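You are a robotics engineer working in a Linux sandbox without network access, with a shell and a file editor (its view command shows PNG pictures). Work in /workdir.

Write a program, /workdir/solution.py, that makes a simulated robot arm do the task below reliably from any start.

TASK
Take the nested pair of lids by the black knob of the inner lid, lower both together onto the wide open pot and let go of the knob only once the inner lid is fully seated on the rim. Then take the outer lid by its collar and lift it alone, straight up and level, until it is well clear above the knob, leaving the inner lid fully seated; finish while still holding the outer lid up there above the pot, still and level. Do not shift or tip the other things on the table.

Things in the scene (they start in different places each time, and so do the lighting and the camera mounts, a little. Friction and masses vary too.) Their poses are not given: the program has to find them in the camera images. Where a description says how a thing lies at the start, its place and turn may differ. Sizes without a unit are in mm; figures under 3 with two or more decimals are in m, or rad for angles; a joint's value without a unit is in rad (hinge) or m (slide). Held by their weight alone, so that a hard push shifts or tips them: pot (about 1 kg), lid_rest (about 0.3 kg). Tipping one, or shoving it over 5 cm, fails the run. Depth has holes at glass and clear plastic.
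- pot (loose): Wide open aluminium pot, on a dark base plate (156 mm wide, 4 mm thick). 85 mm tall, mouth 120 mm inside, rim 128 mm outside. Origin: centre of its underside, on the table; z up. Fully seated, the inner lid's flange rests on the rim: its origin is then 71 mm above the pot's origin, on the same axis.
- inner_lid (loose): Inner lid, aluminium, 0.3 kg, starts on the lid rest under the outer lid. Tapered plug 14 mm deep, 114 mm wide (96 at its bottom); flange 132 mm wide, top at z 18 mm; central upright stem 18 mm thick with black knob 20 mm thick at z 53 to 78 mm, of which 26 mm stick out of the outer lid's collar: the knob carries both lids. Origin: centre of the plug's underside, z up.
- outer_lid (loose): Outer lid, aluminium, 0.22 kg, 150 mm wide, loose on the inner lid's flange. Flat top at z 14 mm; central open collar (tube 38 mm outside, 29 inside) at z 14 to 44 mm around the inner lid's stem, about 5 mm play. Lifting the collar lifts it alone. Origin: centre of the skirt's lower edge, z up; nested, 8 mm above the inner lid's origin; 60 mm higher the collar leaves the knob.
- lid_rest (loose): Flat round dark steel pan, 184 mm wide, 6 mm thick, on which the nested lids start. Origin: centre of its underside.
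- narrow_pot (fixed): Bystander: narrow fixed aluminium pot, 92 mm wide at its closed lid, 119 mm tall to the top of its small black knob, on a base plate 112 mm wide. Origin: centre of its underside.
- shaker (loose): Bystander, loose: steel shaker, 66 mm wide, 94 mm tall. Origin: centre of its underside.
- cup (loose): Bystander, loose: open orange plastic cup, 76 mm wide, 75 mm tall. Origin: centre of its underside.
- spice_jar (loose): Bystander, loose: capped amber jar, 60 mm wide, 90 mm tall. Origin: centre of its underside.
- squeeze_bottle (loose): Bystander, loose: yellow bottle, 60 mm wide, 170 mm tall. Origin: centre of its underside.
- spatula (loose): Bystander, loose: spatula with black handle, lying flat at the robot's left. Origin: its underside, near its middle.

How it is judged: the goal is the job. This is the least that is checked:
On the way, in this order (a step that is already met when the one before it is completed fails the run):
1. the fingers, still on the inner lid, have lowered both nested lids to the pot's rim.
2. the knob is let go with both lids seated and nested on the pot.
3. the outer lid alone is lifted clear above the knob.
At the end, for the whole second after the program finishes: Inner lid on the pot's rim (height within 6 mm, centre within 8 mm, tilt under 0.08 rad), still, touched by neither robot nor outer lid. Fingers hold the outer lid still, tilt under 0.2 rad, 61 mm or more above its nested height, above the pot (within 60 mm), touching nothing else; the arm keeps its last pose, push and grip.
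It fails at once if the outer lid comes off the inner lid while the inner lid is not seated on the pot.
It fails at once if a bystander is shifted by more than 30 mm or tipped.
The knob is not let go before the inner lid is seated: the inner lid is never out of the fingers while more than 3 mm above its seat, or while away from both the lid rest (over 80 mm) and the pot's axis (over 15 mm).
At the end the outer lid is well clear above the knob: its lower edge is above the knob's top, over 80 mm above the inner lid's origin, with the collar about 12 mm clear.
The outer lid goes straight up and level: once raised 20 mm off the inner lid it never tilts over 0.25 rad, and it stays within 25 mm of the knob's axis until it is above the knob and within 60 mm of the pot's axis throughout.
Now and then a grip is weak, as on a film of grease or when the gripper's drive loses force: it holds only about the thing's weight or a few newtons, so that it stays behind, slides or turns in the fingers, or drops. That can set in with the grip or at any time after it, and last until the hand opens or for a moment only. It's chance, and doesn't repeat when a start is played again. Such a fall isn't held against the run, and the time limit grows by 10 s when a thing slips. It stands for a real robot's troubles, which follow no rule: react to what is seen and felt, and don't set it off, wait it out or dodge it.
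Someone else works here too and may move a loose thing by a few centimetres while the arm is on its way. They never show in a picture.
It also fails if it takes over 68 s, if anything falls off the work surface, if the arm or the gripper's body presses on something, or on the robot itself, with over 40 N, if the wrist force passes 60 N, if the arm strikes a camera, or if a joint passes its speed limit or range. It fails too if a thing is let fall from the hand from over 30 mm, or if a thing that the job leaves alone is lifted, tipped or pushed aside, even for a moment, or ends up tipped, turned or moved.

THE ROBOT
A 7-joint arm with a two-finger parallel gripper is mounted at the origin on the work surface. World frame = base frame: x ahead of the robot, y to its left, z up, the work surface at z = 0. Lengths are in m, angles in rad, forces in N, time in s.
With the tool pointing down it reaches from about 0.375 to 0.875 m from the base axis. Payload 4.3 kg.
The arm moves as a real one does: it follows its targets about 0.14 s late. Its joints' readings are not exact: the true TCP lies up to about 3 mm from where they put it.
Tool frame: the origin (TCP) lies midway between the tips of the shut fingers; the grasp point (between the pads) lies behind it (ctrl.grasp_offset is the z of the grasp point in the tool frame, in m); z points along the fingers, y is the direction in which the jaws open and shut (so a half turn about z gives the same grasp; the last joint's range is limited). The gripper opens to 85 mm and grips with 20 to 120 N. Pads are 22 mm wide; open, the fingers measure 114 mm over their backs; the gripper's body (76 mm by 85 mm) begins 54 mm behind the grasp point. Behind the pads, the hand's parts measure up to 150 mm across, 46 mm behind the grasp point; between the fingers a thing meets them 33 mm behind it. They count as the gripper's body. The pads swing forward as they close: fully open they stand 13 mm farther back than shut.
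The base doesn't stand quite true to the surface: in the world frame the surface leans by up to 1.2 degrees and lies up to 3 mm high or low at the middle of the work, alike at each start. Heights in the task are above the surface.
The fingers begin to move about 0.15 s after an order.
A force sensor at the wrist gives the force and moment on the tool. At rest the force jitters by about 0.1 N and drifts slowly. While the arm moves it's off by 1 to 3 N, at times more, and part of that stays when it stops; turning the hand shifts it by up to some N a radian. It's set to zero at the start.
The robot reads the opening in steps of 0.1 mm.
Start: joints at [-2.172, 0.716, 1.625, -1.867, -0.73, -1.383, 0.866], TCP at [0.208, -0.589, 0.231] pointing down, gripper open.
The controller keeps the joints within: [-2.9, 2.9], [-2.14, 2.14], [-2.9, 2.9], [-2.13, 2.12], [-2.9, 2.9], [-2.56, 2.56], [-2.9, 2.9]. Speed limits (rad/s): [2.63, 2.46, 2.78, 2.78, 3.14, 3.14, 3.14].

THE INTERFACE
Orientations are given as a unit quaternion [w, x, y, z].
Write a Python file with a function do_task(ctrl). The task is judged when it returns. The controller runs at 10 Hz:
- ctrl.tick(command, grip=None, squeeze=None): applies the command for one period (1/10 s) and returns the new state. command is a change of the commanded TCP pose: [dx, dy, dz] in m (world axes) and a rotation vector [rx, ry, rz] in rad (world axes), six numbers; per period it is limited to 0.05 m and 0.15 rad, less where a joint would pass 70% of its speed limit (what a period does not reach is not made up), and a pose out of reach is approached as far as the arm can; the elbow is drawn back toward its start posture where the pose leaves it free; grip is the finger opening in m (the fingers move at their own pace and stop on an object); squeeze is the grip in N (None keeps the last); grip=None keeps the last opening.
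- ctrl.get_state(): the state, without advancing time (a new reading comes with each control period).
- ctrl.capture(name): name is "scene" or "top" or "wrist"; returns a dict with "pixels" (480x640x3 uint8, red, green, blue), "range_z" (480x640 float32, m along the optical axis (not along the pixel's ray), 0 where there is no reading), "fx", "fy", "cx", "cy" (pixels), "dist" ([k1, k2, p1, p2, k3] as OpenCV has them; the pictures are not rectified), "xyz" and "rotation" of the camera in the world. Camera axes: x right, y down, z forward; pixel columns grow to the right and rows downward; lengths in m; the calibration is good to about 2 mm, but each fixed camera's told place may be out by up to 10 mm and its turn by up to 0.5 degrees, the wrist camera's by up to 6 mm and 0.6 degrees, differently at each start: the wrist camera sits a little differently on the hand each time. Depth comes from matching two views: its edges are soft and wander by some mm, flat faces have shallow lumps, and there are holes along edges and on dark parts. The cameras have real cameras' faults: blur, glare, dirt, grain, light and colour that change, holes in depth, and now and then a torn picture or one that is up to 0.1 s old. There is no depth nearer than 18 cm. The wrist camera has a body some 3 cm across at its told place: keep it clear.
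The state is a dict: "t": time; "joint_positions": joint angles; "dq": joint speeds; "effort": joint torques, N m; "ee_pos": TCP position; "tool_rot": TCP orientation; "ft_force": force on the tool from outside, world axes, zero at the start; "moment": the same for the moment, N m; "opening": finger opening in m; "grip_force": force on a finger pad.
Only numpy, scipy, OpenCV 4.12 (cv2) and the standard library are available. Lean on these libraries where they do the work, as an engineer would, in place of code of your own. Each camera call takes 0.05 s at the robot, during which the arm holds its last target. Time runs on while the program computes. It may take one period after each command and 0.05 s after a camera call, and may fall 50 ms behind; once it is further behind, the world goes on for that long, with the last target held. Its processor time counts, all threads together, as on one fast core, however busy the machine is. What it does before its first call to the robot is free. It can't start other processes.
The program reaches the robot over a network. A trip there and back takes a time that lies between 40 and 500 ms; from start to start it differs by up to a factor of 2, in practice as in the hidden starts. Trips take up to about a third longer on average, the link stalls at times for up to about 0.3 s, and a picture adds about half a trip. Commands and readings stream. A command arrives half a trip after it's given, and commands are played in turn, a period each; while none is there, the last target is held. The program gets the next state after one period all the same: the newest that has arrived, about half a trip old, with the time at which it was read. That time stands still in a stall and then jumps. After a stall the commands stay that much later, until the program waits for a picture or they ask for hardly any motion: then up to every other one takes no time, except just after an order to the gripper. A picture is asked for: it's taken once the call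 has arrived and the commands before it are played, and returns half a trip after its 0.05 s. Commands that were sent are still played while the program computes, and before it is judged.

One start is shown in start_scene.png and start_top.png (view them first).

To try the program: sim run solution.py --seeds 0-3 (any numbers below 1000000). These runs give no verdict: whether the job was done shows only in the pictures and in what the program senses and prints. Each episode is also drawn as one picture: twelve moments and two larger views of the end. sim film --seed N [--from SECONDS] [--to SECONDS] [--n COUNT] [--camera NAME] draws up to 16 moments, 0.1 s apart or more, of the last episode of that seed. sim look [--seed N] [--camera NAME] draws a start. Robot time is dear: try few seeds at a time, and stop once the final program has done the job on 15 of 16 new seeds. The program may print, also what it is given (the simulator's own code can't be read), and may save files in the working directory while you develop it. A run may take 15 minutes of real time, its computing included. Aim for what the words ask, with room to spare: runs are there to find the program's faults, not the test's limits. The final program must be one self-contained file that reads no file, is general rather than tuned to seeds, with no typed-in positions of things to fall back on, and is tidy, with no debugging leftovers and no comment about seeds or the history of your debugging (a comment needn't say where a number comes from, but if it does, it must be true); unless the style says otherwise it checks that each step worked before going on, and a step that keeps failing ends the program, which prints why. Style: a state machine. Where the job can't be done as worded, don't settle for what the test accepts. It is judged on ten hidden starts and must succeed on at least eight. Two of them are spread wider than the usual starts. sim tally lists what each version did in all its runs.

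View /workdir/start_scene.png

View /workdir/start_top.png

```bash
cd /workdir; ls -la; sim --help; sim run --help; sim look --help; sim film --help; nproc; python3 -V
```

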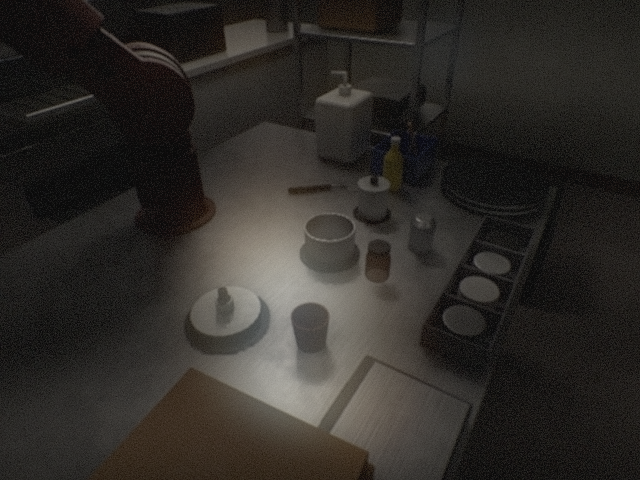

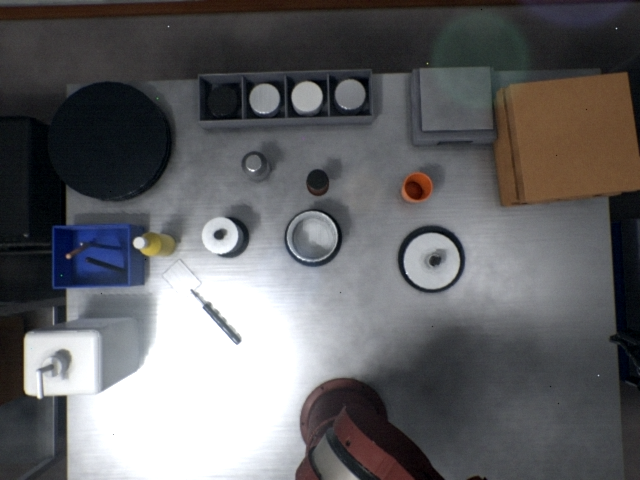

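```text
total 912
drwxr-xr-x  3 agent agent   4096 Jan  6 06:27 .
drwxr-xr-x 23 root  root    4096 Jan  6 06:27 ..
drwxr-xr-x  2 agent agent   4096 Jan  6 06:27 pics
-rw-r--r--  1 agent agent 545528 Jan  1  1970 start_scene.png
-rw-r--r--  1 agent agent 370509 Jan  1  1970 start_top.png
usage: sim [-h] {run,look,film,tally} ...

positional arguments:
  {run,look,film,tally}

options:
  -h, --help            show this help message and exit
usage: sim run [-h] [--seeds SEEDS] [--film] program

positional arguments:
  program

options:
  -h, --help     show this help message and exit
  --seeds SEEDS
  --film
usage: sim look [-h] [--seed SEED] [--camera CAMERA]

options:
  -h, --help       show this help message and exit
  --seed SEED
  --camera CAMERA
usage: sim film [-h] [--seed SEED] [--from START] [--to STOP] [--n N]
                [--camera CAMERA]

options:
  -h, --help       show this help message and exit
  --seed SEED
  --from START
  --to STOP
  --n N
  --camera CAMERA
4
Python 3.13.15
```

```bash
cd /workdir; for s in 1 2 3 4; do sim look --seed $s --camera top; done; sim look --seed 1 --camera wrist; ls pics
cat > probe.py <<'E'
import numpy as np, pickle, time
def do_task(ctrl):
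    s=ctrl.get_state(); print(s, ctrl.grasp_offset, [a for a in dir(ctrl) if not a.startswith('_')])
    out={}
    for n in ['top','scene','wrist','top']:
        c=ctrl.capture(n); out.setdefault(n,[]).append(c); print(n,ctrl.get_state()['t'],{k:v for k,v in c.items() if k not in('pixels','range_z')})
    pickle.dump(out,open('probe_%d.pkl'%int(time.time()*1000),'wb'))
E
sim run probe.py --seeds 0; ls
```

```text
picture: /workdir/pics/look_1.png
picture: /workdir/pics/look_2.png
picture: /workdir/pics/look_3.png
picture: /workdir/pics/look_4.png
picture: /workdir/pics/look_5.png
look_1.png
look_2.png
look_3.png
look_4.png
look_5.png
seed 0: ran (2.23 s)
  peaks (forces smoothed over 0.04 s; joint_speed as a share of its limit): {'wrist_N': 0.03, 'joint_speed': 0.0}
  printed:
    {'t': 0.0, 'joint_positions': array([-2.17240927,  0.71621314,  1.62432265, -1.86708097, -0.72986118,
           -1.38331468,  0.86590956]), 'dq': array([-3.31184599e-03, -1.39092526e-03, -2.76849759e-03, -2.06777961e-05,
            1.63477488e-03,  5.30369262e-03,  5.09971913e-04]), 'effort': array([ 3.81450674e-01, -1.14990962e+02,  2.65448599e+01,  2.38585680e+01,
           -1.67469165e+00,  2.84896290e-02,  2.76612942e-02]), 'ee_pos': array([ 0.20820277, -0.58907192,  0.23091018]), 'tool_rot': array([-3.20866267e-04,  8.16483746e-01, -5.77368291e-01, -2.14163522e-04]), 'ft_force': array([0., 0., 0.]), 'moment': array([-0.00144246, -0.00093304, -0.00216969]), 'grip_force': 0.0, 'opening': 0.085371} -0.0187 ['PlanningError', 'capture', 'get_state', 'grasp_offset', 'tick']
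    top 0.1667 {'fx': 435.7, 'fy': 435.16, 'cx': 324.36, 'cy': 240.75, 'dist': array([-0.05472,  0.05893, -0.00073,  0.0007 , -0.01938]), 'xyz': array([0.42919545, 0.01426427, 1.17954081]), 'rotation': array([ 0.02644233, -0.70299515,  0.71027718, -0.02459579])}
    scene 0.3833 {'fx': 429.8, 'fy': 429.6, 'cx': 320.5, 'cy': 239.9, 'dist': array([-0.028 ,  0.0185,  0.    ,  0.    ,  0.    ]), 'xyz': array([ 0.94040629, -0.70946683,  0.69069115]), 'rotation': array([-0.42986026,  0.86274334,  0.23817991, -0.1190144 ])}
    wrist 0.6083 {'fx': 463.71, 'fy': 463.77, 'cx': 320.42, 'cy': 239.98, 'dist': array([ 6.880e-03, -5.563e-02, -2.800e-04,  6.000e-05,  3.767e-02]), 'xyz': array([ 0.21398812, -0.67693913,  0.37411273]), 'rotation': array([-0.02782517, -0.16655558,  0.97229741,  0.16162532])}
    top 0.8667 {'fx': 435.7, 'fy': 435.16, 'cx': 324.36, 'cy': 240.75, 'dist': array([-0.05472,  0.05893, -0.00073,  0.0007 , -0.01938]), 'xyz': array([0.42919545, 0.01426427, 1.17954081]), 'rotation': array([ 0.02644233, -0.70299515,  0.71027718, -0.02459579])}
1 run
pics
probe.py
probe_1799216900854.pkl
start_scene.png
start_top.png
```

```bash
cd /workdir; cat > v.py <<'E'
import cv2,numpy as np,pickle,glob
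ims=[cv2.imread(f'pics/look_{i}.png') for i in range(1,5)]
print(ims[0].shape)
cv2.imwrite('a.png',np.vstack([np.hstack(ims[:2]),np.hstack(ims[2:])]))
from scipy.spatial.transform import Rotation as R
d=pickle.load(open(glob.glob('probe_*.pkl')[0],'rb'))
rows=[]
for n in ['top','scene','wrist']:
    c=d[n][0]; z=c['range_z']; u,v=np.meshgrid(np.arange(640.),np.arange(480.))
    K=np.array([[c['fx'],0,c['cx']],[0,c['fy'],c['cy']],[0,0,1]])
    p=cv2.undistortPoints(np.stack([u,v],-1).reshape(-1,1,2),K,c['dist']).reshape(480,640,2)
    P=np.dstack([p*z[...,None],z])@R.from_quat(np.roll(c['rotation'],-1)).as_matrix().T+c['xyz']
    h=cv2.applyColorMap(np.clip((P[...,2]+.02)/.16*255,0,255).astype('u1'),cv2.COLORMAP_TURBO); h[z==0]=0
    rows.append(np.hstack([c['pixels'][...,::-1],h]))
cv2.imwrite('b.png',np.vstack(rows))
E
python3 v.py
```

View /workdir/a.png

View /workdir/b.png

```text
(480, 640, 3)
```

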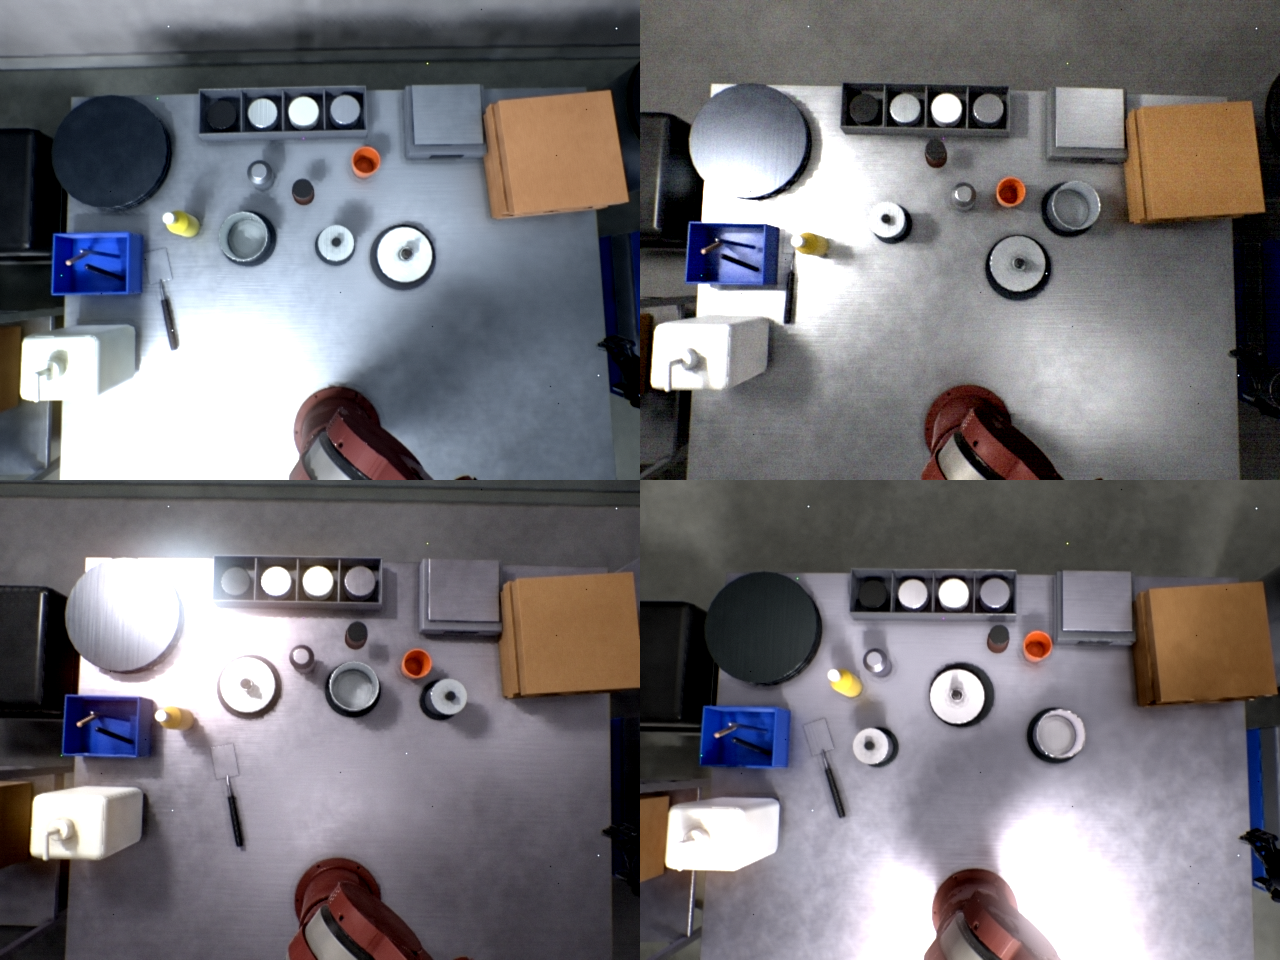

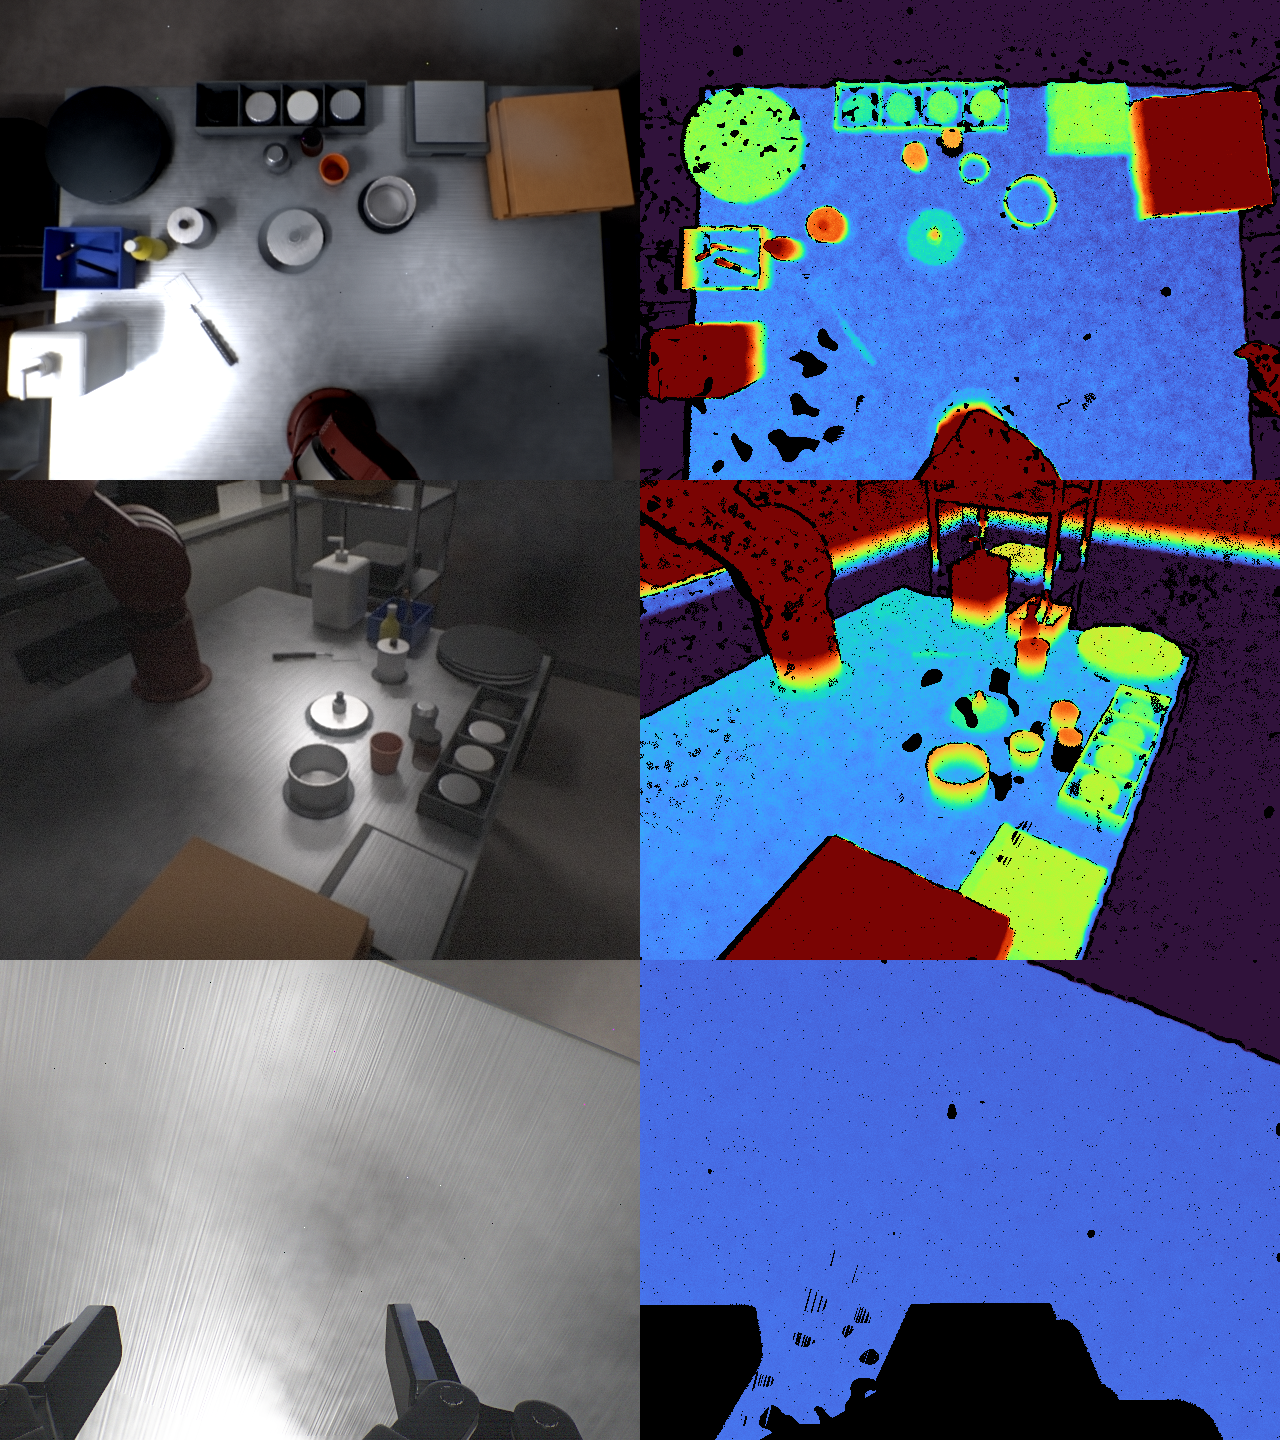

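```bash
cd /workdir; cat > lib.py <<'E'
import cv2, numpy as np, pickle, time
from scipy.spatial.transform import Rotation as R
def rot(q): return R.from_quat(np.roll(q,-1))
def cloud(c,step=1):
    z=c['range_z'][::step,::step]; u,v=np.meshgrid(np.arange(0,640.,step),np.arange(0,480.,step))
    K=np.array([[c['fx'],0,c['cx']],[0,c['fy'],c['cy']],[0,0,1]])
    p=cv2.undistortPoints(np.stack([u,v],-1).reshape(-1,1,2),K,c['dist']).reshape(*z.shape,2)
    P=np.dstack([p*z[...,None],z])@rot(c['rotation']).as_matrix().T+c['xyz']
    return P,z>0
def plane(p):
    p=p[np.abs(p[:,2])<.03]; A=np.c_[p[:,:2],np.ones(len(p))]; w=np.array([0,0,np.median(p[:,2])])
    for t in (.012,.006,.004,.003):
        k=np.abs(A@w-p[:,2])<t; w=np.linalg.lstsq(A[k],p[k,2],rcond=None)[0]
    return w
def coarse(c):
    P,ok=cloud(c); p=P[ok]; p=p[(p[:,0]>.15)&(p[:,0]<.85)&(np.abs(p[:,1])<.6)]
    w=plane(p[::7]); h=p[:,2]-p[:,:2]@w[:2]-w[2]
    g=.004; ij=((p[:,:2]-[.15,-.6])/g).astype(int); H=np.full((176,301),-1,'f4'); np.maximum.at(H,(ij[:,0],ij[:,1]),h)
    r=np.hypot(*np.mgrid[-25:26,-25:26])*g
    def f(lo,hi,a,b):
        k=((r>=a)&(r<=b)).astype('f4'); return cv2.filter2D(((H>lo)&(H<hi)).astype('f4'),-1,k/k.sum())
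    L=f(.018,.04,.03,.068)*f(-.01,.016,.083,.098)
    Q=f(.04,.1,.057,.066)*f(-.01,.03,0,.04)*f(-.01,.03,.08,.095)
    o=[np.array(np.unravel_index(S.argmax(),S.shape))*g+g/2+[.15,-.6] for S in (L,Q)]
    print('coarse',w,o,L.max(),Q.max(),'maxh',H[80:,:50].max())
    return o
def down(yaw): return R.from_euler('z',yaw)*R.from_euler('x',np.pi)
class Arm:
    def __init__(s,c):
        s.c=c; s.s=c.get_state(); s.p=s.s['ee_pos'].copy(); s.R=rot(s.s['tool_rot']); s.log=[]; s.pics=[]
    def tick(s,p=None,Rn=None,**k):
        p=s.p if p is None else p; Rn=s.R if Rn is None else Rn
        s.s=s.c.tick(np.r_[p-s.p,(Rn*s.R.inv()).as_rotvec()],**k); s.p=np.array(p); s.R=Rn; s.log.append((s.p,s.s))
    def wait(s,n,**k):
        for _ in range(n): s.tick(**k)
    def move(s,p,yaw,v=.3,w=1.0,**k):
        p=np.array(p);p0=s.p.copy();R0=s.R;rv=(down(yaw)*R0.inv()).as_rotvec()
        d=np.linalg.norm(p-p0);n=int(np.ceil(10*max(1.5*d/v,1.5*np.linalg.norm(rv)/w,np.sqrt(6*d/1.0))))
        pol=lambda q:np.array([np.hypot(q[0],q[1]),np.arctan2(q[1],q[0]),q[2]])
        for i in range(1,n+1):
            u=i/n;u=u*u*(3-2*u);q=pol(p0)*(1-u)+pol(p)*u
            s.tick(np.array([q[0]*np.cos(q[1]),q[0]*np.sin(q[1]),q[2]]),R.from_rotvec(rv*u)*R0,**k)
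    def pic(s,tag,n='wrist'):
        c=s.c.capture(n); st=s.c.get_state(); s.pics.append((tag,c,st,s.p))
        print(tag,'t %.2f'%st['t'],'err',np.round((st['ee_pos']-s.p)*1e3,1),'rot',np.round((rot(st['tool_rot'])*s.R.inv()).as_rotvec(),4),'F',np.round(st['ft_force'],1),'q',np.round(st['joint_positions'],2),st['opening']); return c
E
cat lib.py > probe.py; cat >> probe.py <<'E'
def do_task(ctrl):
    a=Arm(ctrl); L,Q=coarse(a.pic('top','top')); a.pic('start')
    yq=np.arctan2(Q[1],Q[0]); yl=np.arctan2(L[1],L[0])
    a.move([*Q,.24],yq); a.wait(5); a.pic('pot')
    a.move([*L,.24],yl+1.57); a.move([*L,.2],yl+1.57); a.wait(5); a.pic('lid90')
    a.move([*L,.2],yl); a.wait(5); c=a.pic('lid0')
    P,ok=cloud(c); p=P[ok]; w=plane(p[::7]); h=p[:,2]-p[:,:2]@w[:2]-w[2]
    for _ in range(3):
        k=(np.linalg.norm(p[:,:2]-L,axis=1)<.095)&(h>.018)&(h<.04); L=np.array(cv2.minEnclosingCircle(p[k,:2].astype('f4'))[0])
    z0=L@w[:2]+w[2]; print(w,L,z0)
    a.move([*L,z0+.10],yl,grip=0.0,squeeze=20); a.wait(6); a.pic('hover'); f0=a.s['ft_force'][2]
    for i in range(70):
        a.tick(a.p-[0,0,.0005])
        if a.s['ft_force'][2]-f0>4: break
    zt=a.s['ee_pos'][2]; print('touch',zt-z0); a.wait(6); print(a.s['ft_force'],a.s['ee_pos']-a.p); zt=a.s['ee_pos'][2]
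    a.move([*L,zt+.005],yl); a.wait(8,grip=.06); a.move([*L,zt-.02],yl); a.wait(4); a.pic('around')
    a.wait(12,grip=0.,squeeze=60); a.pic('grip')
    a.move([*L,.22],yl,v=.15); a.wait(5); a.pic('held')
    e=np.array([np.cos(yq),np.sin(yq)])
    a.move([*(Q-.07*e),.22],yq); a.wait(5); a.pic('pre'); a.pic('scene','scene')
    a.move([*Q,.22],yq); a.wait(5); a.pic('over')
    a.move([*Q,.17],yq); a.wait(5); a.pic('low'); a.pic('scene','scene')
    pickle.dump((a.pics,a.log),open('rec_%d.pkl'%int(time.time()*1000),'wb'))
E
rm probe_*.pkl; sim run probe.py --seeds 1-2; ls
```

```text
seed 1: stopped at 18.22 s: the force at the wrist passed 60 N (18.22 s, 0.57 s of it while the program computed)
  peaks (forces smoothed over 0.04 s; joint_speed as a share of its limit): {'wrist_N': 60.06, 'joint_speed': 0.62}
  printed:
    top t 0.13 err [ 0. -0.  0.] rot [-0.  0.  0.] F [ 0.   0.  -0.1] q [-2.17  0.72  1.62 -1.87 -0.73 -1.38  0.87] 0.085371
    coarse [-0.00579258  0.0126687  -0.00421182] [array([ 0.464, -0.182]), array([0.52, 0.25])] 0.9972376 0.67539334 maxh 0.158181
    start t 0.68 err [-0.1 -0.1  0.3] rot [-0.0007  0.0004  0.    ] F [ 0.2  0.3 -0.1] q [-2.17  0.72  1.62 -1.87 -0.73 -1.38  0.87] 0.085371
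    pot t 5.86 err [ 0.1 -0.6  0.3] rot [-0.0003 -0.0007 -0.0003] F [ 0.3  2.1 -0.1] q [-0.62  0.68  1.79 -2.01 -0.68 -1.37  0.94] 0.085371
    lid90 t 9.27 err [-0.2  1.4  0.3] rot [0.0008 0.0014 0.001 ] F [-0.6  2.8 -0. ] q [-1.06  0.27  1.01 -2.13 -0.29 -0.89 -1.08] 0.085371
    lid0 t 12.36 err [0.5 0.3 0.6] rot [ 0.     -0.0004 -0.001 ] F [0.7 1.2 0.1] q [-0.82  0.28  0.69 -2.05 -0.23 -0.88  0.38] 0.085371
    [-0.0030028   0.00587505  0.00158954] [ 0.46965626 -0.18556592] -0.0009109520282598994
    hover t 14.14 err [1.1 1.  1.1] rot [-0.0002 -0.0014  0.0002] F [ 0.4  1.1 -0. ] q [-0.68  0.47  0.53 -2.11 -0.38 -0.66  0.48] 0.0
    touch 0.08288607530239117
seed 2: stopped at 16.04 s: the force at the wrist passed 60 N (16.04 s, 0.49 s of it while the program computed)
  peaks (forces smoothed over 0.04 s; joint_speed as a share of its limit): {'wrist_N': 60.07, 'joint_speed': 0.71}
  printed:
    top t 0.42 err [-0.1 -0.1  0.2] rot [-0.0005  0.0004 -0.    ] F [ 0.2  0.  -0.2] q [-2.17  0.72  1.62 -1.87 -0.73 -1.38  0.87] 0.085371
    coarse [0.00043557 0.00659452 0.00192405] [array([ 0.46, -0.13]), array([ 0.612, -0.274])] 0.95676696 0.6152763 maxh 0.1597624
    start t 0.75 err [-0.1 -0.1  0.3] rot [-0.0006  0.0005 -0.    ] F [ 0.1 -0.1 -0. ] q [-2.17  0.72  1.62 -1.87 -0.73 -1.38  0.87] 0.085371
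    pot t 4.05 err [-0.4 -1.1  0.5] rot [-0.0021  0.0003 -0.0006] F [0.3 0.1 0. ] q [-1.28  0.8   1.6  -1.71 -0.8  -1.5   0.83] 0.085371
    lid90 t 7.85 err [-0.2  0.9 -1.1] rot [ 0.0001  0.0087 -0.0107] F [-0.8  0.7  0. ] q [-0.83  0.24  0.82 -2.13 -0.23 -0.87 -1.15] 0.085371
    lid0 t 10.97 err [ 0.7 -0.5 -0.7] rot [ 0.0069  0.0004 -0.0134] F [-0.1  0.5  0. ] q [-0.61  0.27  0.54 -2.05 -0.17 -0.86  0.31] 0.085371
    [-0.00221138 -0.00176568 -0.0021586 ] [ 0.4429678  -0.12489294] -0.0029176457545326117
    hover t 12.74 err [ 1.1 -0.8 -0. ] rot [ 0.0065 -0.0009 -0.0141] F [0.  0.4 0.1] q [-0.35  0.46  0.22 -2.12 -0.17 -0.58  0.28] 0.0
    touch 0.08519886449973343
seed 1 drawn, picture: /workdir/pics/film_3_1.png
seed 2 drawn, picture: /workdir/pics/film_3_2.png
2 run
a.png
b.png
lib.py
pics
probe.py
start_scene.png
start_top.png
v.py
```

View /workdir/pics/film_3_1.png

```bash
cd /workdir; for s in 2 3 4 5 6; do sim look --seed $s --camera wrist; done; python3 -c "
import cv2,numpy as np,glob
f=sorted(glob.glob('pics/look_*'),key=lambda s:int(s.split('_')[1][:-4]))[-6:];print(f)
i=[cv2.imread(x)[240:] for x in f]
cv2.imwrite('a.png',np.vstack([np.hstack(i[k:k+2]) for k in (0,2,4)]))"
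```

View /workdir/a.png

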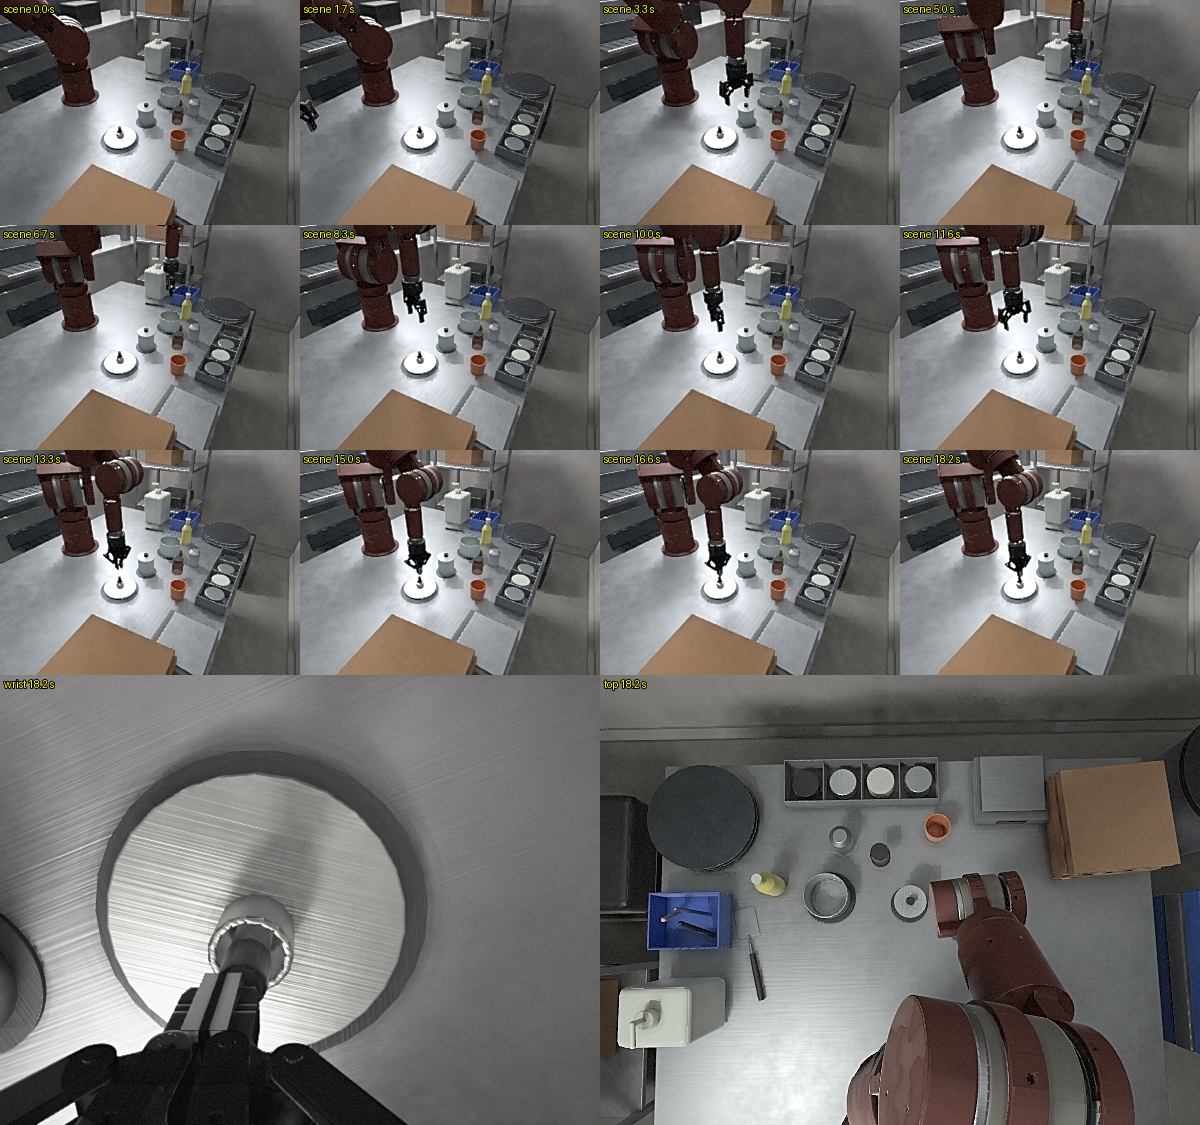

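```text
picture: /workdir/pics/look_6.png
picture: /workdir/pics/look_7.png
picture: /workdir/pics/look_8.png
picture: /workdir/pics/look_9.png
picture: /workdir/pics/look_10.png
['pics/look_5.png', 'pics/look_6.png', 'pics/look_7.png', 'pics/look_8.png', 'pics/look_9.png', 'pics/look_10.png']
```

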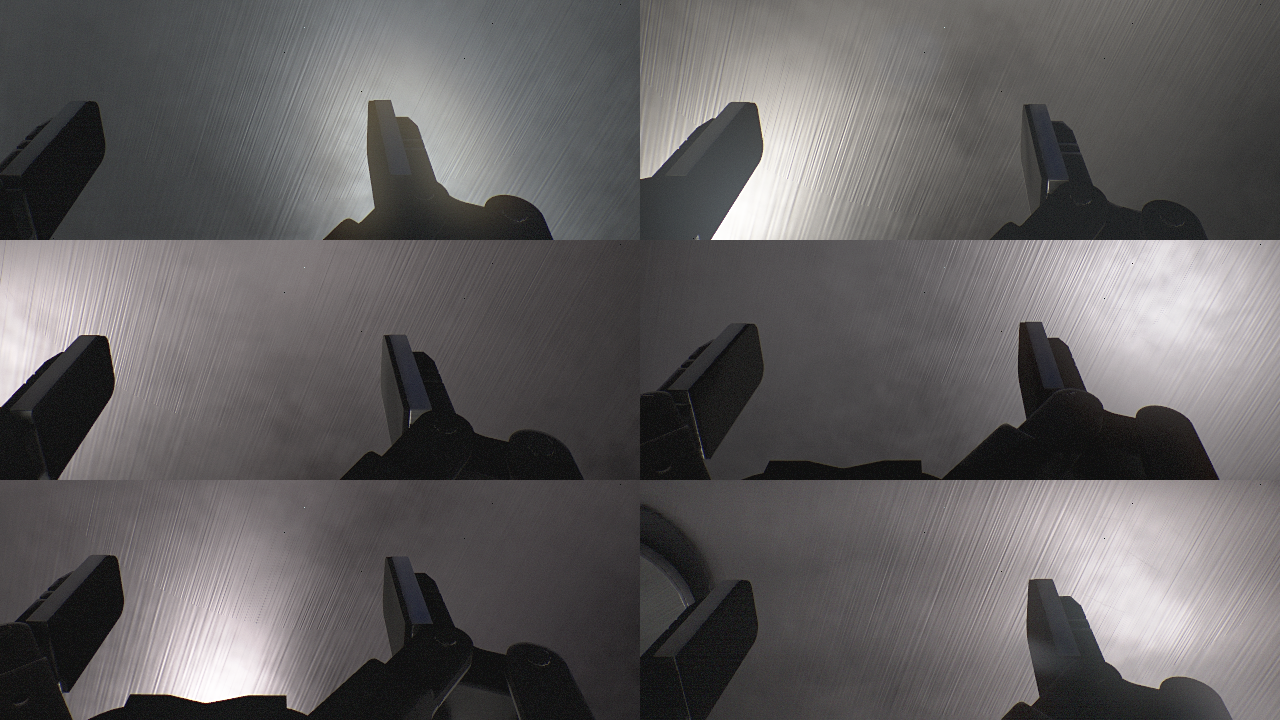

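```bash
cd /workdir; cat > fcal.py <<'E'
from lib import *
from scipy.ndimage import map_coordinates
from scipy.optimize import least_squares
K=np.array([[463.71,0,320.42],[0,463.77,239.98],[0,0,1]]);D=np.array([ 6.880e-03, -5.563e-02, -2.800e-04,  6.000e-05,  3.767e-02])
Rt=rot([-3.20866267e-04,  8.16483746e-01, -5.77368291e-01, -2.14163522e-04]);pt=np.array([ 0.20820277, -0.58907192,  0.23091018])
Rc=Rt.inv()*rot([-0.02782517, -0.16655558,  0.97229741,  0.16162532]);pc=Rt.inv().apply(np.array([ 0.21398812, -0.67693913,  0.37411273])-pt)
print(pc,Rc.as_matrix())
def proj(P): return cv2.projectPoints(Rc.inv().apply(P-pc),np.zeros(3),np.zeros(3),K,D)[0][:,0]
def edges(o=.0854,tip=-.013,th=.007):
    E=[]
    for s in (-1,1):
        y=s*o/2
        E+=[([.011,y+s*.0015,tip],[.011,y+s*(th-.0015),tip],[0,0,1]),([.008,y,tip],[-.008,y,tip],[0,0,1]),([-.011,y,tip-.003],[-.011,y,tip-.022],[-1,0,0])]
    return E
out=[]
for i in range(5,11):
    im=cv2.imread(f'pics/look_{i}.png'); g=np.log(cv2.GaussianBlur(im.astype('f4').mean(2),(0,0),1)+10)
    P=np.vstack([np.linspace(a,b,8) for a,b,n in edges()]);N=np.repeat([n for a,b,n in edges()],8,0);T=np.repeat([np.subtract(b,a) for a,b,n in edges()],8,0)
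    u=proj(P);t=proj(P+T*.01)-u;n=np.c_[t[:,1],-t[:,0]];n/=np.linalg.norm(n,axis=1)[:,None];n*=np.sign(((proj(P+N*1e-3)-u)*n).sum(1))[:,None]
    S=lambda q:map_coordinates(g,[q[...,1],q[...,0]],order=1,mode='nearest')
    G=np.mgrid[-12:12.1:.6,-12:12.1:.6,-10:10.1:1].reshape(3,-1).T*1e-3
    U=proj((G[:,None]+P).reshape(-1,3)).reshape(len(G),-1,2)
    sc=np.clip(S(U+1.5*n)-S(U-1.5*n),-.25,.25).mean(1); d=G[sc.argmax()]
    for it in range(3):
        u=proj(P+d); s=np.arange(-4,4.01,.25); q=u[:,None]+s[:,None]*n[:,None]; e=np.exp(S(q+n[:,None]))-np.exp(S(q-n[:,None])); m=u+s[e.argmax(1)][:,None]*n
        r=least_squares(lambda d:((proj(P+d*1e-3)-m)*n).sum(1),d*1e3,loss='soft_l1',f_scale=.5); d=r.x*1e-3
    print(i,np.round(d*1e3,2),sc.max().round(3),np.round(r.fun.reshape(6,8).mean(1),1))
    v=cv2.resize(im,None,fx=2,fy=2); v=np.clip(v*1.6,0,255).astype('u1')
    for x in proj(P+d): cv2.circle(v,tuple(np.round(x*2+.5).astype(int)),1,(0,0,255),-1)
    out.append(v[600:960,:900])
cv2.imwrite('a.png',np.vstack([np.hstack(out[k:k+2]) for k in (0,2,4)]))
E
python3 fcal.py
```

View /workdir/a.png

```text
[ 0.08466834  0.02379121 -0.14327016] [[-4.39343827e-04 -9.46438735e-01 -3.22883150e-01]
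 [ 9.99999755e-01 -5.92051018e-04  3.74737105e-04]
 [-5.45829010e-04 -3.22882906e-01  9.46438762e-01]]
5 [-2.77 -3.86 -2.83] 0.228 [ 1.3 -0.8  2.8 -0.  -0.5  0.7]
6 [-4.53  1.01 -1.12] 0.18 [-0.1 -0.9  3.3  2.1 -0.5  0.7]
7 [ 0.52  0.6  -5.14] 0.232 [ 0.7 -0.9  3.  -0.  -0.3  0.5]
8 [0.56 0.25 2.8 ] 0.226 [ 1.7 -0.6  2.3 -0.1 -0.4  0.6]
9 [3.82 1.55 1.14] 0.208 [-0.1 -0.9  3.4  1.3 -0.4  0.3]
10 [-0.3   2.03 -6.21] 0.221 [ 1.2 -0.8  2.7  0.  -0.7  1.1]
```

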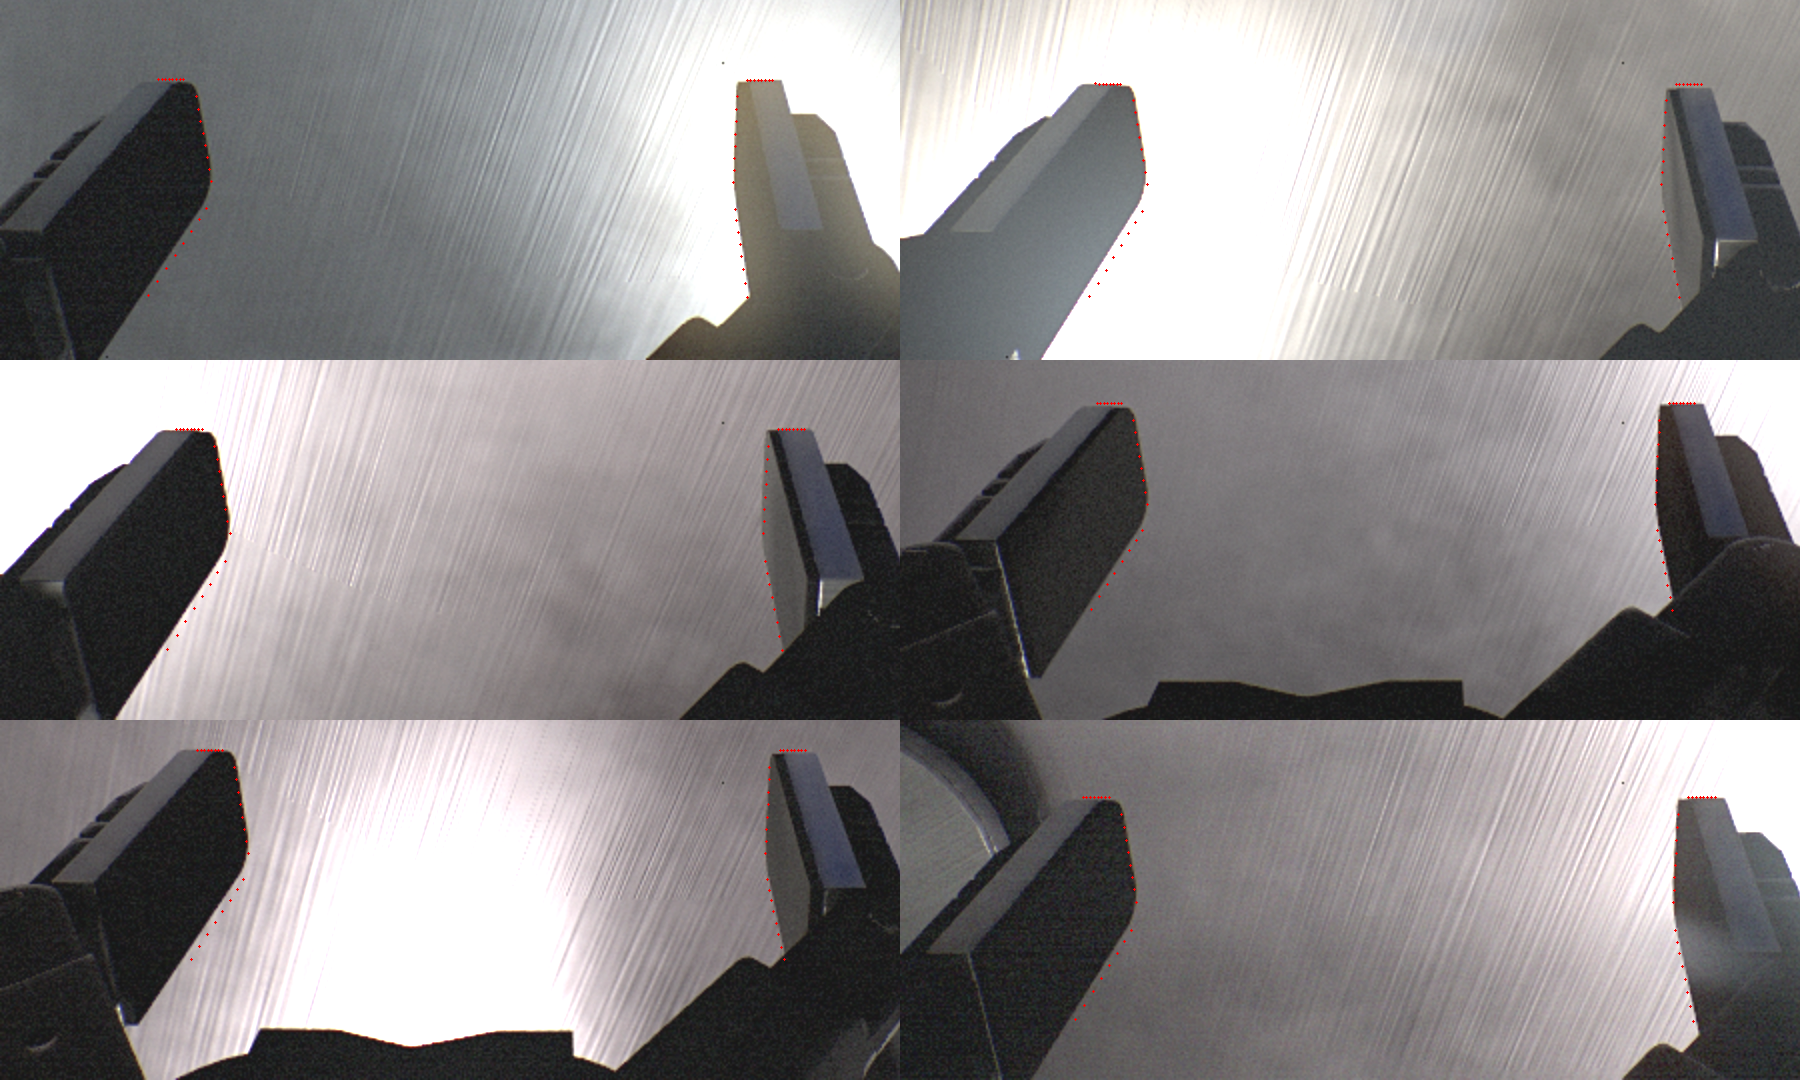

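```bash
cd /workdir; for hw in .0105 .010; do sed "s/\.011/$hw/g" fcal.py > f2.py; python3 f2.py | tail -6; done
cat >> lib.py <<'E'
from scipy.ndimage import map_coordinates
from scipy.optimize import least_squares
def fcal(c,st):
    K=np.array([[c['fx'],0,c['cx']],[0,c['fy'],c['cy']],[0,0,1]]);Rt=rot(st['tool_rot']);Rc=Rt.inv()*rot(c['rotation']);pc=Rt.inv().apply(c['xyz']-st['ee_pos'])
    proj=lambda P:cv2.projectPoints(Rc.inv().apply(P-pc),np.zeros(3),np.zeros(3),K,c['dist'])[0][:,0]
    E=[];tip=-.013;th=.007;hw=.0103
    for s in (-1,1):
        y=s*st['opening']/2
        E+=[([hw,y+s*.0015,tip],[hw,y+s*(th-.0015),tip],[0,0,1]),([.008,y,tip],[-.008,y,tip],[0,0,1]),([-hw,y,tip-.003],[-hw,y,tip-.022],[-1,0,0])]
    g=np.log(cv2.GaussianBlur(c['pixels'].astype('f4').mean(2),(0,0),1)+10)
    P=np.vstack([np.linspace(a,b,4) for a,b,n in E]);N=np.repeat([n for a,b,n in E],4,0);T=np.repeat([np.subtract(b,a) for a,b,n in E],4,0)
    u=proj(P);t=proj(P+T*.01)-u;n=np.c_[t[:,1],-t[:,0]];n/=np.linalg.norm(n,axis=1)[:,None];n*=np.sign(((proj(P+N*1e-3)-u)*n).sum(1))[:,None]
    S=lambda q:map_coordinates(g,[q[...,1],q[...,0]],order=1,mode='nearest')
    G=np.mgrid[-9:9.1:.8,-9:9.1:.8,-9:9.1:1.5].reshape(3,-1).T*1e-3
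    U=proj((G[:,None]+P).reshape(-1,3)).reshape(len(G),-1,2)
    sc=np.clip(S(U+1.5*n)-S(U-1.5*n),-.25,.25).mean(1); d=G[sc.argmax()]
    for it in range(3):
        u=proj(P+d); s=np.arange(-4,4.01,.25); q=u[:,None]+s[:,None]*n[:,None]; e=np.exp(S(q+n[:,None]))-np.exp(S(q-n[:,None])); m=u+s[e.argmax(1)][:,None]*n
        d=least_squares(lambda d:((proj(P+d*1e-3)-m)*n).sum(1),d*1e3,loss='soft_l1',f_scale=.5).x*1e-3
    print('cal',d,pc); return d
E
cat lib.py > probe.py; cat >> probe.py <<'E'
def do_task(ctrl):
  a=Arm(ctrl); name='rec_%d.pkl'%int(time.time()*1000)
  try:
    L,Q=coarse(a.pic('top','top')); d=fcal(a.pic('start'),a.s)
    def see(tag):
        c=dict(a.pic(tag)); c['xyz']=c['xyz']-a.R.apply(d); P,ok=cloud(c,2); p=P[ok]; w=plane(p[::7]); return p,w,p[:,2]-p[:,:2]@w[:2]-w[2]
    yq=np.arctan2(Q[1],Q[0]); yl=np.arctan2(L[1],L[0])
    a.move([*Q,.22],yq); a.wait(5); p,w,h=see('pot')
    k=(np.linalg.norm(p[:,:2]-Q,axis=1)<.09)&(h>.06)&(h<.1); Q=least_squares(lambda c:np.linalg.norm(p[k,:2]-c,axis=1)-.062,Q,loss='soft_l1',f_scale=.002).x; zq=Q@w[:2]+w[2]; print(w,Q,zq)
    a.move([*L,.21],yl); a.wait(5); p,w,h=see('lid0')
    for _ in range(3):
        k=(np.linalg.norm(p[:,:2]-L,axis=1)<.095)&(h>.02)&(h<.04); L=np.array(cv2.minEnclosingCircle(p[k,:2].astype('f4'))[0])
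    z0=L@w[:2]+w[2]; print(w,L,z0)
    a.move([*L,z0+.105],yl); a.wait(6); a.pic('hover')
    a.move([*L,z0+.064],yl,v=.1,grip=.05); a.wait(4); a.pic('around')
    a.wait(12,grip=0.,squeeze=60); a.pic('grip')
    a.move([*L,z0+.08],yl,v=.05); a.wait(5); a.pic('test')
    a.move([*L,.23],yl,v=.15); a.wait(5); a.pic('held')
    e=np.array([np.cos(yq),np.sin(yq)])
    a.move([*(Q-.06*e),.23],yq); a.wait(5); a.pic('pre'); a.pic('scene','scene')
    a.move([*(Q-.06*e),.18],yq); a.wait(5); a.pic('prelow')
    a.move([*Q,.18],yq); a.wait(5); a.pic('over')
    a.move([*Q,zq+.129+.018],yq,v=.1); a.wait(5,squeeze=25); a.pic('low'); f0=a.s['ft_force'][2]
    for i in range(140):
        a.tick(a.p-[0,0,.0005 if i<22 else .00015])
        if a.s['ft_force'][2]-f0>6: break
    print('touch',a.s['ee_pos'][2]-zq); a.wait(8); a.pic('seated')
    a.wait(8,grip=.06); a.pic('released')
    a.move([*Q,zq+.105],yq,v=.05); a.wait(4); a.pic('collar'); a.wait(10,grip=0,squeeze=40); a.pic('cgrip')
    a.move([*Q,zq+.205],yq,v=.05); a.wait(5); a.pic('up'); a.pic('scene','scene')
  finally:
    pickle.dump((a.pics,a.log),open(name,'wb'))
E
sim run probe.py --seeds 2-3; ls
```

```text
5 [-2.37 -3.9  -2.69] 0.244 [ 1.3 -0.6  1.  -0.1 -0.3  0.4]
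6 [-4.18  0.97 -0.97] 0.208 [-0.2 -0.8  1.7  2.  -0.2  0.3]
7 [ 0.76  0.48 -4.75] 0.24 [ 0.7 -0.7  1.3  0.   0.   0.4]
8 [0.91 0.23 3.05] 0.248 [ 1.7 -0.4  0.7 -0.1 -0.3  0.3]
9 [4.27 1.54 1.23] 0.238 [-0.2 -0.8  1.6  1.3 -0.2  0.4]
10 [ 0.06  1.98 -6.06] 0.245 [ 1.1 -0.6  0.9 -0.1 -0.4  0.6]
5 [-2.32 -3.91 -2.24] 0.246 [ 1.1  0.1  0.  -0.6 -0.2  0.2]
6 [-4.1   0.94 -0.45] 0.226 [-0.4 -0.4  0.6  1.9  0.1 -0. ]
7 [ 0.78  0.42 -4.12] 0.243 [ 0.5  0.1  0.1 -0.4  0.3  0.2]
8 [0.89 0.26 3.42] 0.249 [ 0.8  0.1 -0.1 -1.1 -0.2  0.2]
9 [4.38 1.51 1.74] 0.24 [-0.5 -0.2  0.3  1.   0.1 -0. ]
10 [ 0.09  1.96 -5.63] 0.248 [ 0.6  0.2 -0.1 -0.7 -0.2  0.2]
seed 2: stopped at 9.35 s: the force at the wrist passed 60 N (9.35 s, 0.35 s of it while the program computed)
  peaks (forces smoothed over 0.04 s; joint_speed as a share of its limit): {'wrist_N': 61.86, 'joint_speed': 0.78}
  printed:
    top t 0.30 err [-0.  -0.   0.1] rot [-0.0002  0.0002 -0.    ] F [ 0.1 -0.1 -0.1] q [-2.17  0.72  1.62 -1.87 -0.73 -1.38  0.87] 0.085371
    coarse [0.00043557 0.00659452 0.00192405] [array([ 0.46, -0.13]), array([ 0.612, -0.274])] 0.95676696 0.6152763 maxh 0.1597624
    start t 0.67 err [-0.1 -0.1  0.3] rot [-0.0006  0.0005 -0.    ] F [ 0.1 -0.  -0.1] q [-2.17  0.72  1.62 -1.87 -0.73 -1.38  0.87] 0.085371
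    cal [-0.00407153  0.00091668 -0.00087993] [ 0.08466375  0.02380357 -0.14327488]
    pot t 4.06 err [-0.3 -1.1  0.4] rot [-0.002   0.0002 -0.0006] F [ 0.4  0.3 -0.1] q [-1.28  0.82  1.58 -1.74 -0.83 -1.47  0.85] 0.085371
    [-0.00468714 -0.00316094 -0.00337221] [ 0.60463384 -0.27349352] -0.005341719382140618
    lid0 t 5.96 err [ 7.7 -5.  -6.3] rot [0.0066 0.0282 0.0027] F [-0.1  0.5  0.1] q [-0.98  0.26  1.02 -2.12 -0.27 -0.93  0.47] 0.085371
    [-0.00302711 -0.00285934 -0.00296633] [ 0.44805878 -0.12746468] -0.003958193387719366
    hover t 7.64 err [ 6.4 -5.7 -6.2] rot [0.0053 0.0293 0.0006] F [0.1 0.4 0. ] q [-0.5   0.46  0.41 -2.12 -0.3  -0.64  0.39] 0.085371
    around t 8.95 err [ 6.  -4.7 -6.9] rot [0.0056 0.0309 0.0028] F [-0.1  0.4 -0.1] q [-0.42  0.56  0.31 -2.12 -0.32 -0.54  0.4 ] 0.050050000000000004
seed 3: ran (38.58 s, 0.35 s of it while the program computed)
  peaks (forces smoothed over 0.04 s; joint_speed as a share of its limit): {'wrist_N': 30.77, 'joint_speed': 0.45}; upsets: ['pot was moved 25 mm at 3.2 s']
  printed:
    top t 0.16 err [-0. -0. -0.] rot [-0. -0.  0.] F [-0.1  0.2  0. ] q [-2.17  0.72  1.62 -1.87 -0.73 -1.38  0.87] 0.085371
    coarse [-0.00401734 -0.00033334  0.00561296] [array([0.58 , 0.254]), array([ 0.58 , -0.034])] 0.9685021 0.651486 maxh 0.15872858
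    start t 0.53 err [-0.1 -0.1  0.3] rot [-0.0007  0.0004 -0.    ] F [-0.1 -0.1  0. ] q [-2.17  0.72  1.62 -1.87 -0.73 -1.38  0.87] 0.085371
    cal [ 0.00087031  0.00042524 -0.0046531 ] [ 0.08466896  0.02379654 -0.14323463]
    pot t 4.80 err [-0.1 -0.4  0.3] rot [-0.0006 -0.0006 -0.0006] F [-0.7 -0.  -0.4] q [-1.1   0.71  1.75 -2.02 -0.72 -1.34  0.95] 0.085371
    [-0.00438069  0.00629324 -0.00083385] [ 0.56946791 -0.00686318] -0.003371708369499329
    lid0 t 7.02 err [ 1.4 -2.3  0.2] rot [-0.003  -0.0026 -0.001 ] F [-0.5 -0.1 -0. ] q [-0.52  0.79  1.64 -1.87 -0.81 -1.41  0.91] 0.085371
    [-6.09331640e-03  6.05652248e-03  5.12548321e-05] [0.58145922 0.26093033] -0.001911429786335698
    hover t 8.78 err [ 0.6 -0.4  0.6] rot [-0.0003 -0.0021 -0.0012] F [-0.8  0.2 -0.2] q [-0.44  0.92  1.48 -1.95 -0.98 -1.27  0.98] 0.085371
    around t 10.12 err [-0.3  0.1 -0.3] rot [ 0.0011  0.0007 -0.0001] F [-0.8 -0.1 -0.4] q [-0.41  0.98  1.42 -1.97 -1.05 -1.23  1.01] 0.050050000000000004
    grip t 11.55 err [0.6 0.  0.6] rot [-0.0004 -0.0028 -0.    ] F [-3.8 -0.4  9.5] q [-0.41  0.97  1.41 -1.97 -1.05 -1.23  1.01] 0.017875000000000002
    test t 12.78 err [0.2 0.3 1.1] rot [ 0.0005 -0.0019  0.001 ] F [-0.6 -0.1 -5.6] q [-0.42  0.95  1.43 -1.96 -1.02 -1.24  1.  ] 0.017875000000000002
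    held t 15.22 err [-0.2 -0.1  0.9] rot [-0.0002 -0.0011  0.0014] F [-0.9 -0.2 -5.4] q [-0.5   0.74  1.62 -1.83 -0.75 -1.41  0.87] 0.017875000000000002
    pre t 17.33 err [ 0.2  0.9 -0.5] rot [0.0035 0.0009 0.0016] F [-0.5 -0.  -5.7] q [-0.99  0.27  1.41 -2.13 -0.31 -0.99  0.64] 0.017875000000000002
    scene t 17.56 err [0.2 0.8 0. ] rot [ 0.0013 -0.0001  0.0019] F [-0.7  0.2 -5.4] q [-0.99  0.27  1.41 -2.13 -0.31 -0.99  0.64] 0.017875000000000002
    prelow t 18.88 err [-1.  -0.5  0.4] rot [-0.0014  0.0003  0.0001] F [-0.5  0.2 -5.4] q [-0.67  0.32  0.99 -2.13 -0.36 -0.87  0.59] 0.017875000000000002
    over t 20.33 err [0.8 1.  0.8] rot [-0.0005 -0.0019  0.0016] F [-0.8  0.4 -5.5] q [-0.64  0.45  0.99 -1.97 -0.46 -0.96  0.62] 0.017875000000000002
    low t 21.67 err [0.2 0.3 0.4] rot [-0.     -0.0007  0.0008] F [-0.5  0.2 -5.4] q [-0.62  0.5   0.95 -2.01 -0.53 -0.9   0.68] 0.017875000000000002
    touch 0.13014826130051108
    seated t 29.40 err [ 0.3 -0.2  0.8] rot [-0.001  -0.0009  0.0003] F [-4.   1.4 13.5] q [-0.6   0.53  0.93 -2.02 -0.56 -0.87  0.7 ] 0.017875000000000002
    released t 30.43 err [-0.2 -0.2  0.1] rot [-0.0003 -0.0003  0.    ] F [-0.4  0.1 -0. ] q [-0.6   0.53  0.93 -2.02 -0.56 -0.87  0.7 ] 0.06006
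    collar t 31.86 err [ 0.  -0.1  0.2] rot [-0.0001 -0.0003  0.0002] F [-0.3  0.2  0.1] q [-0.58  0.57  0.9  -2.04 -0.61 -0.82  0.74] 0.06006
    cgrip t 33.10 err [ 0.1 -0.1  0.3] rot [-0.0003 -0.0006 -0.0001] F [-5.9  1.3 30.2] q [-0.58  0.57  0.9  -2.04 -0.61 -0.82  0.74] 0.036322
    up t 36.91 err [2.4 0.3 2.3] rot [ 0.001  -0.005  -0.0017] F [-0.5  0.2 -2.6] q [-0.69  0.42  1.05 -1.95 -0.43 -1.01  0.61] 0.036179
    scene t 37.15 err [ 0.8 -0.1  1.5] rot [-0.0005 -0.0027 -0.0005] F [-0.3  0.1 -2.7] q [-0.7   0.42  1.05 -1.95 -0.43 -1.01  0.62] 0.036179
seed 2 drawn, picture: /workdir/pics/film_5_2.png
seed 3 drawn, picture: /workdir/pics/film_5_3.png
2 run
a.png
b.png
f2.py
fcal.py
lib.py
pics
probe.py
rec_1799217358006.pkl
rec_1799217358157.pkl
start_scene.png
start_top.png
v.py
```

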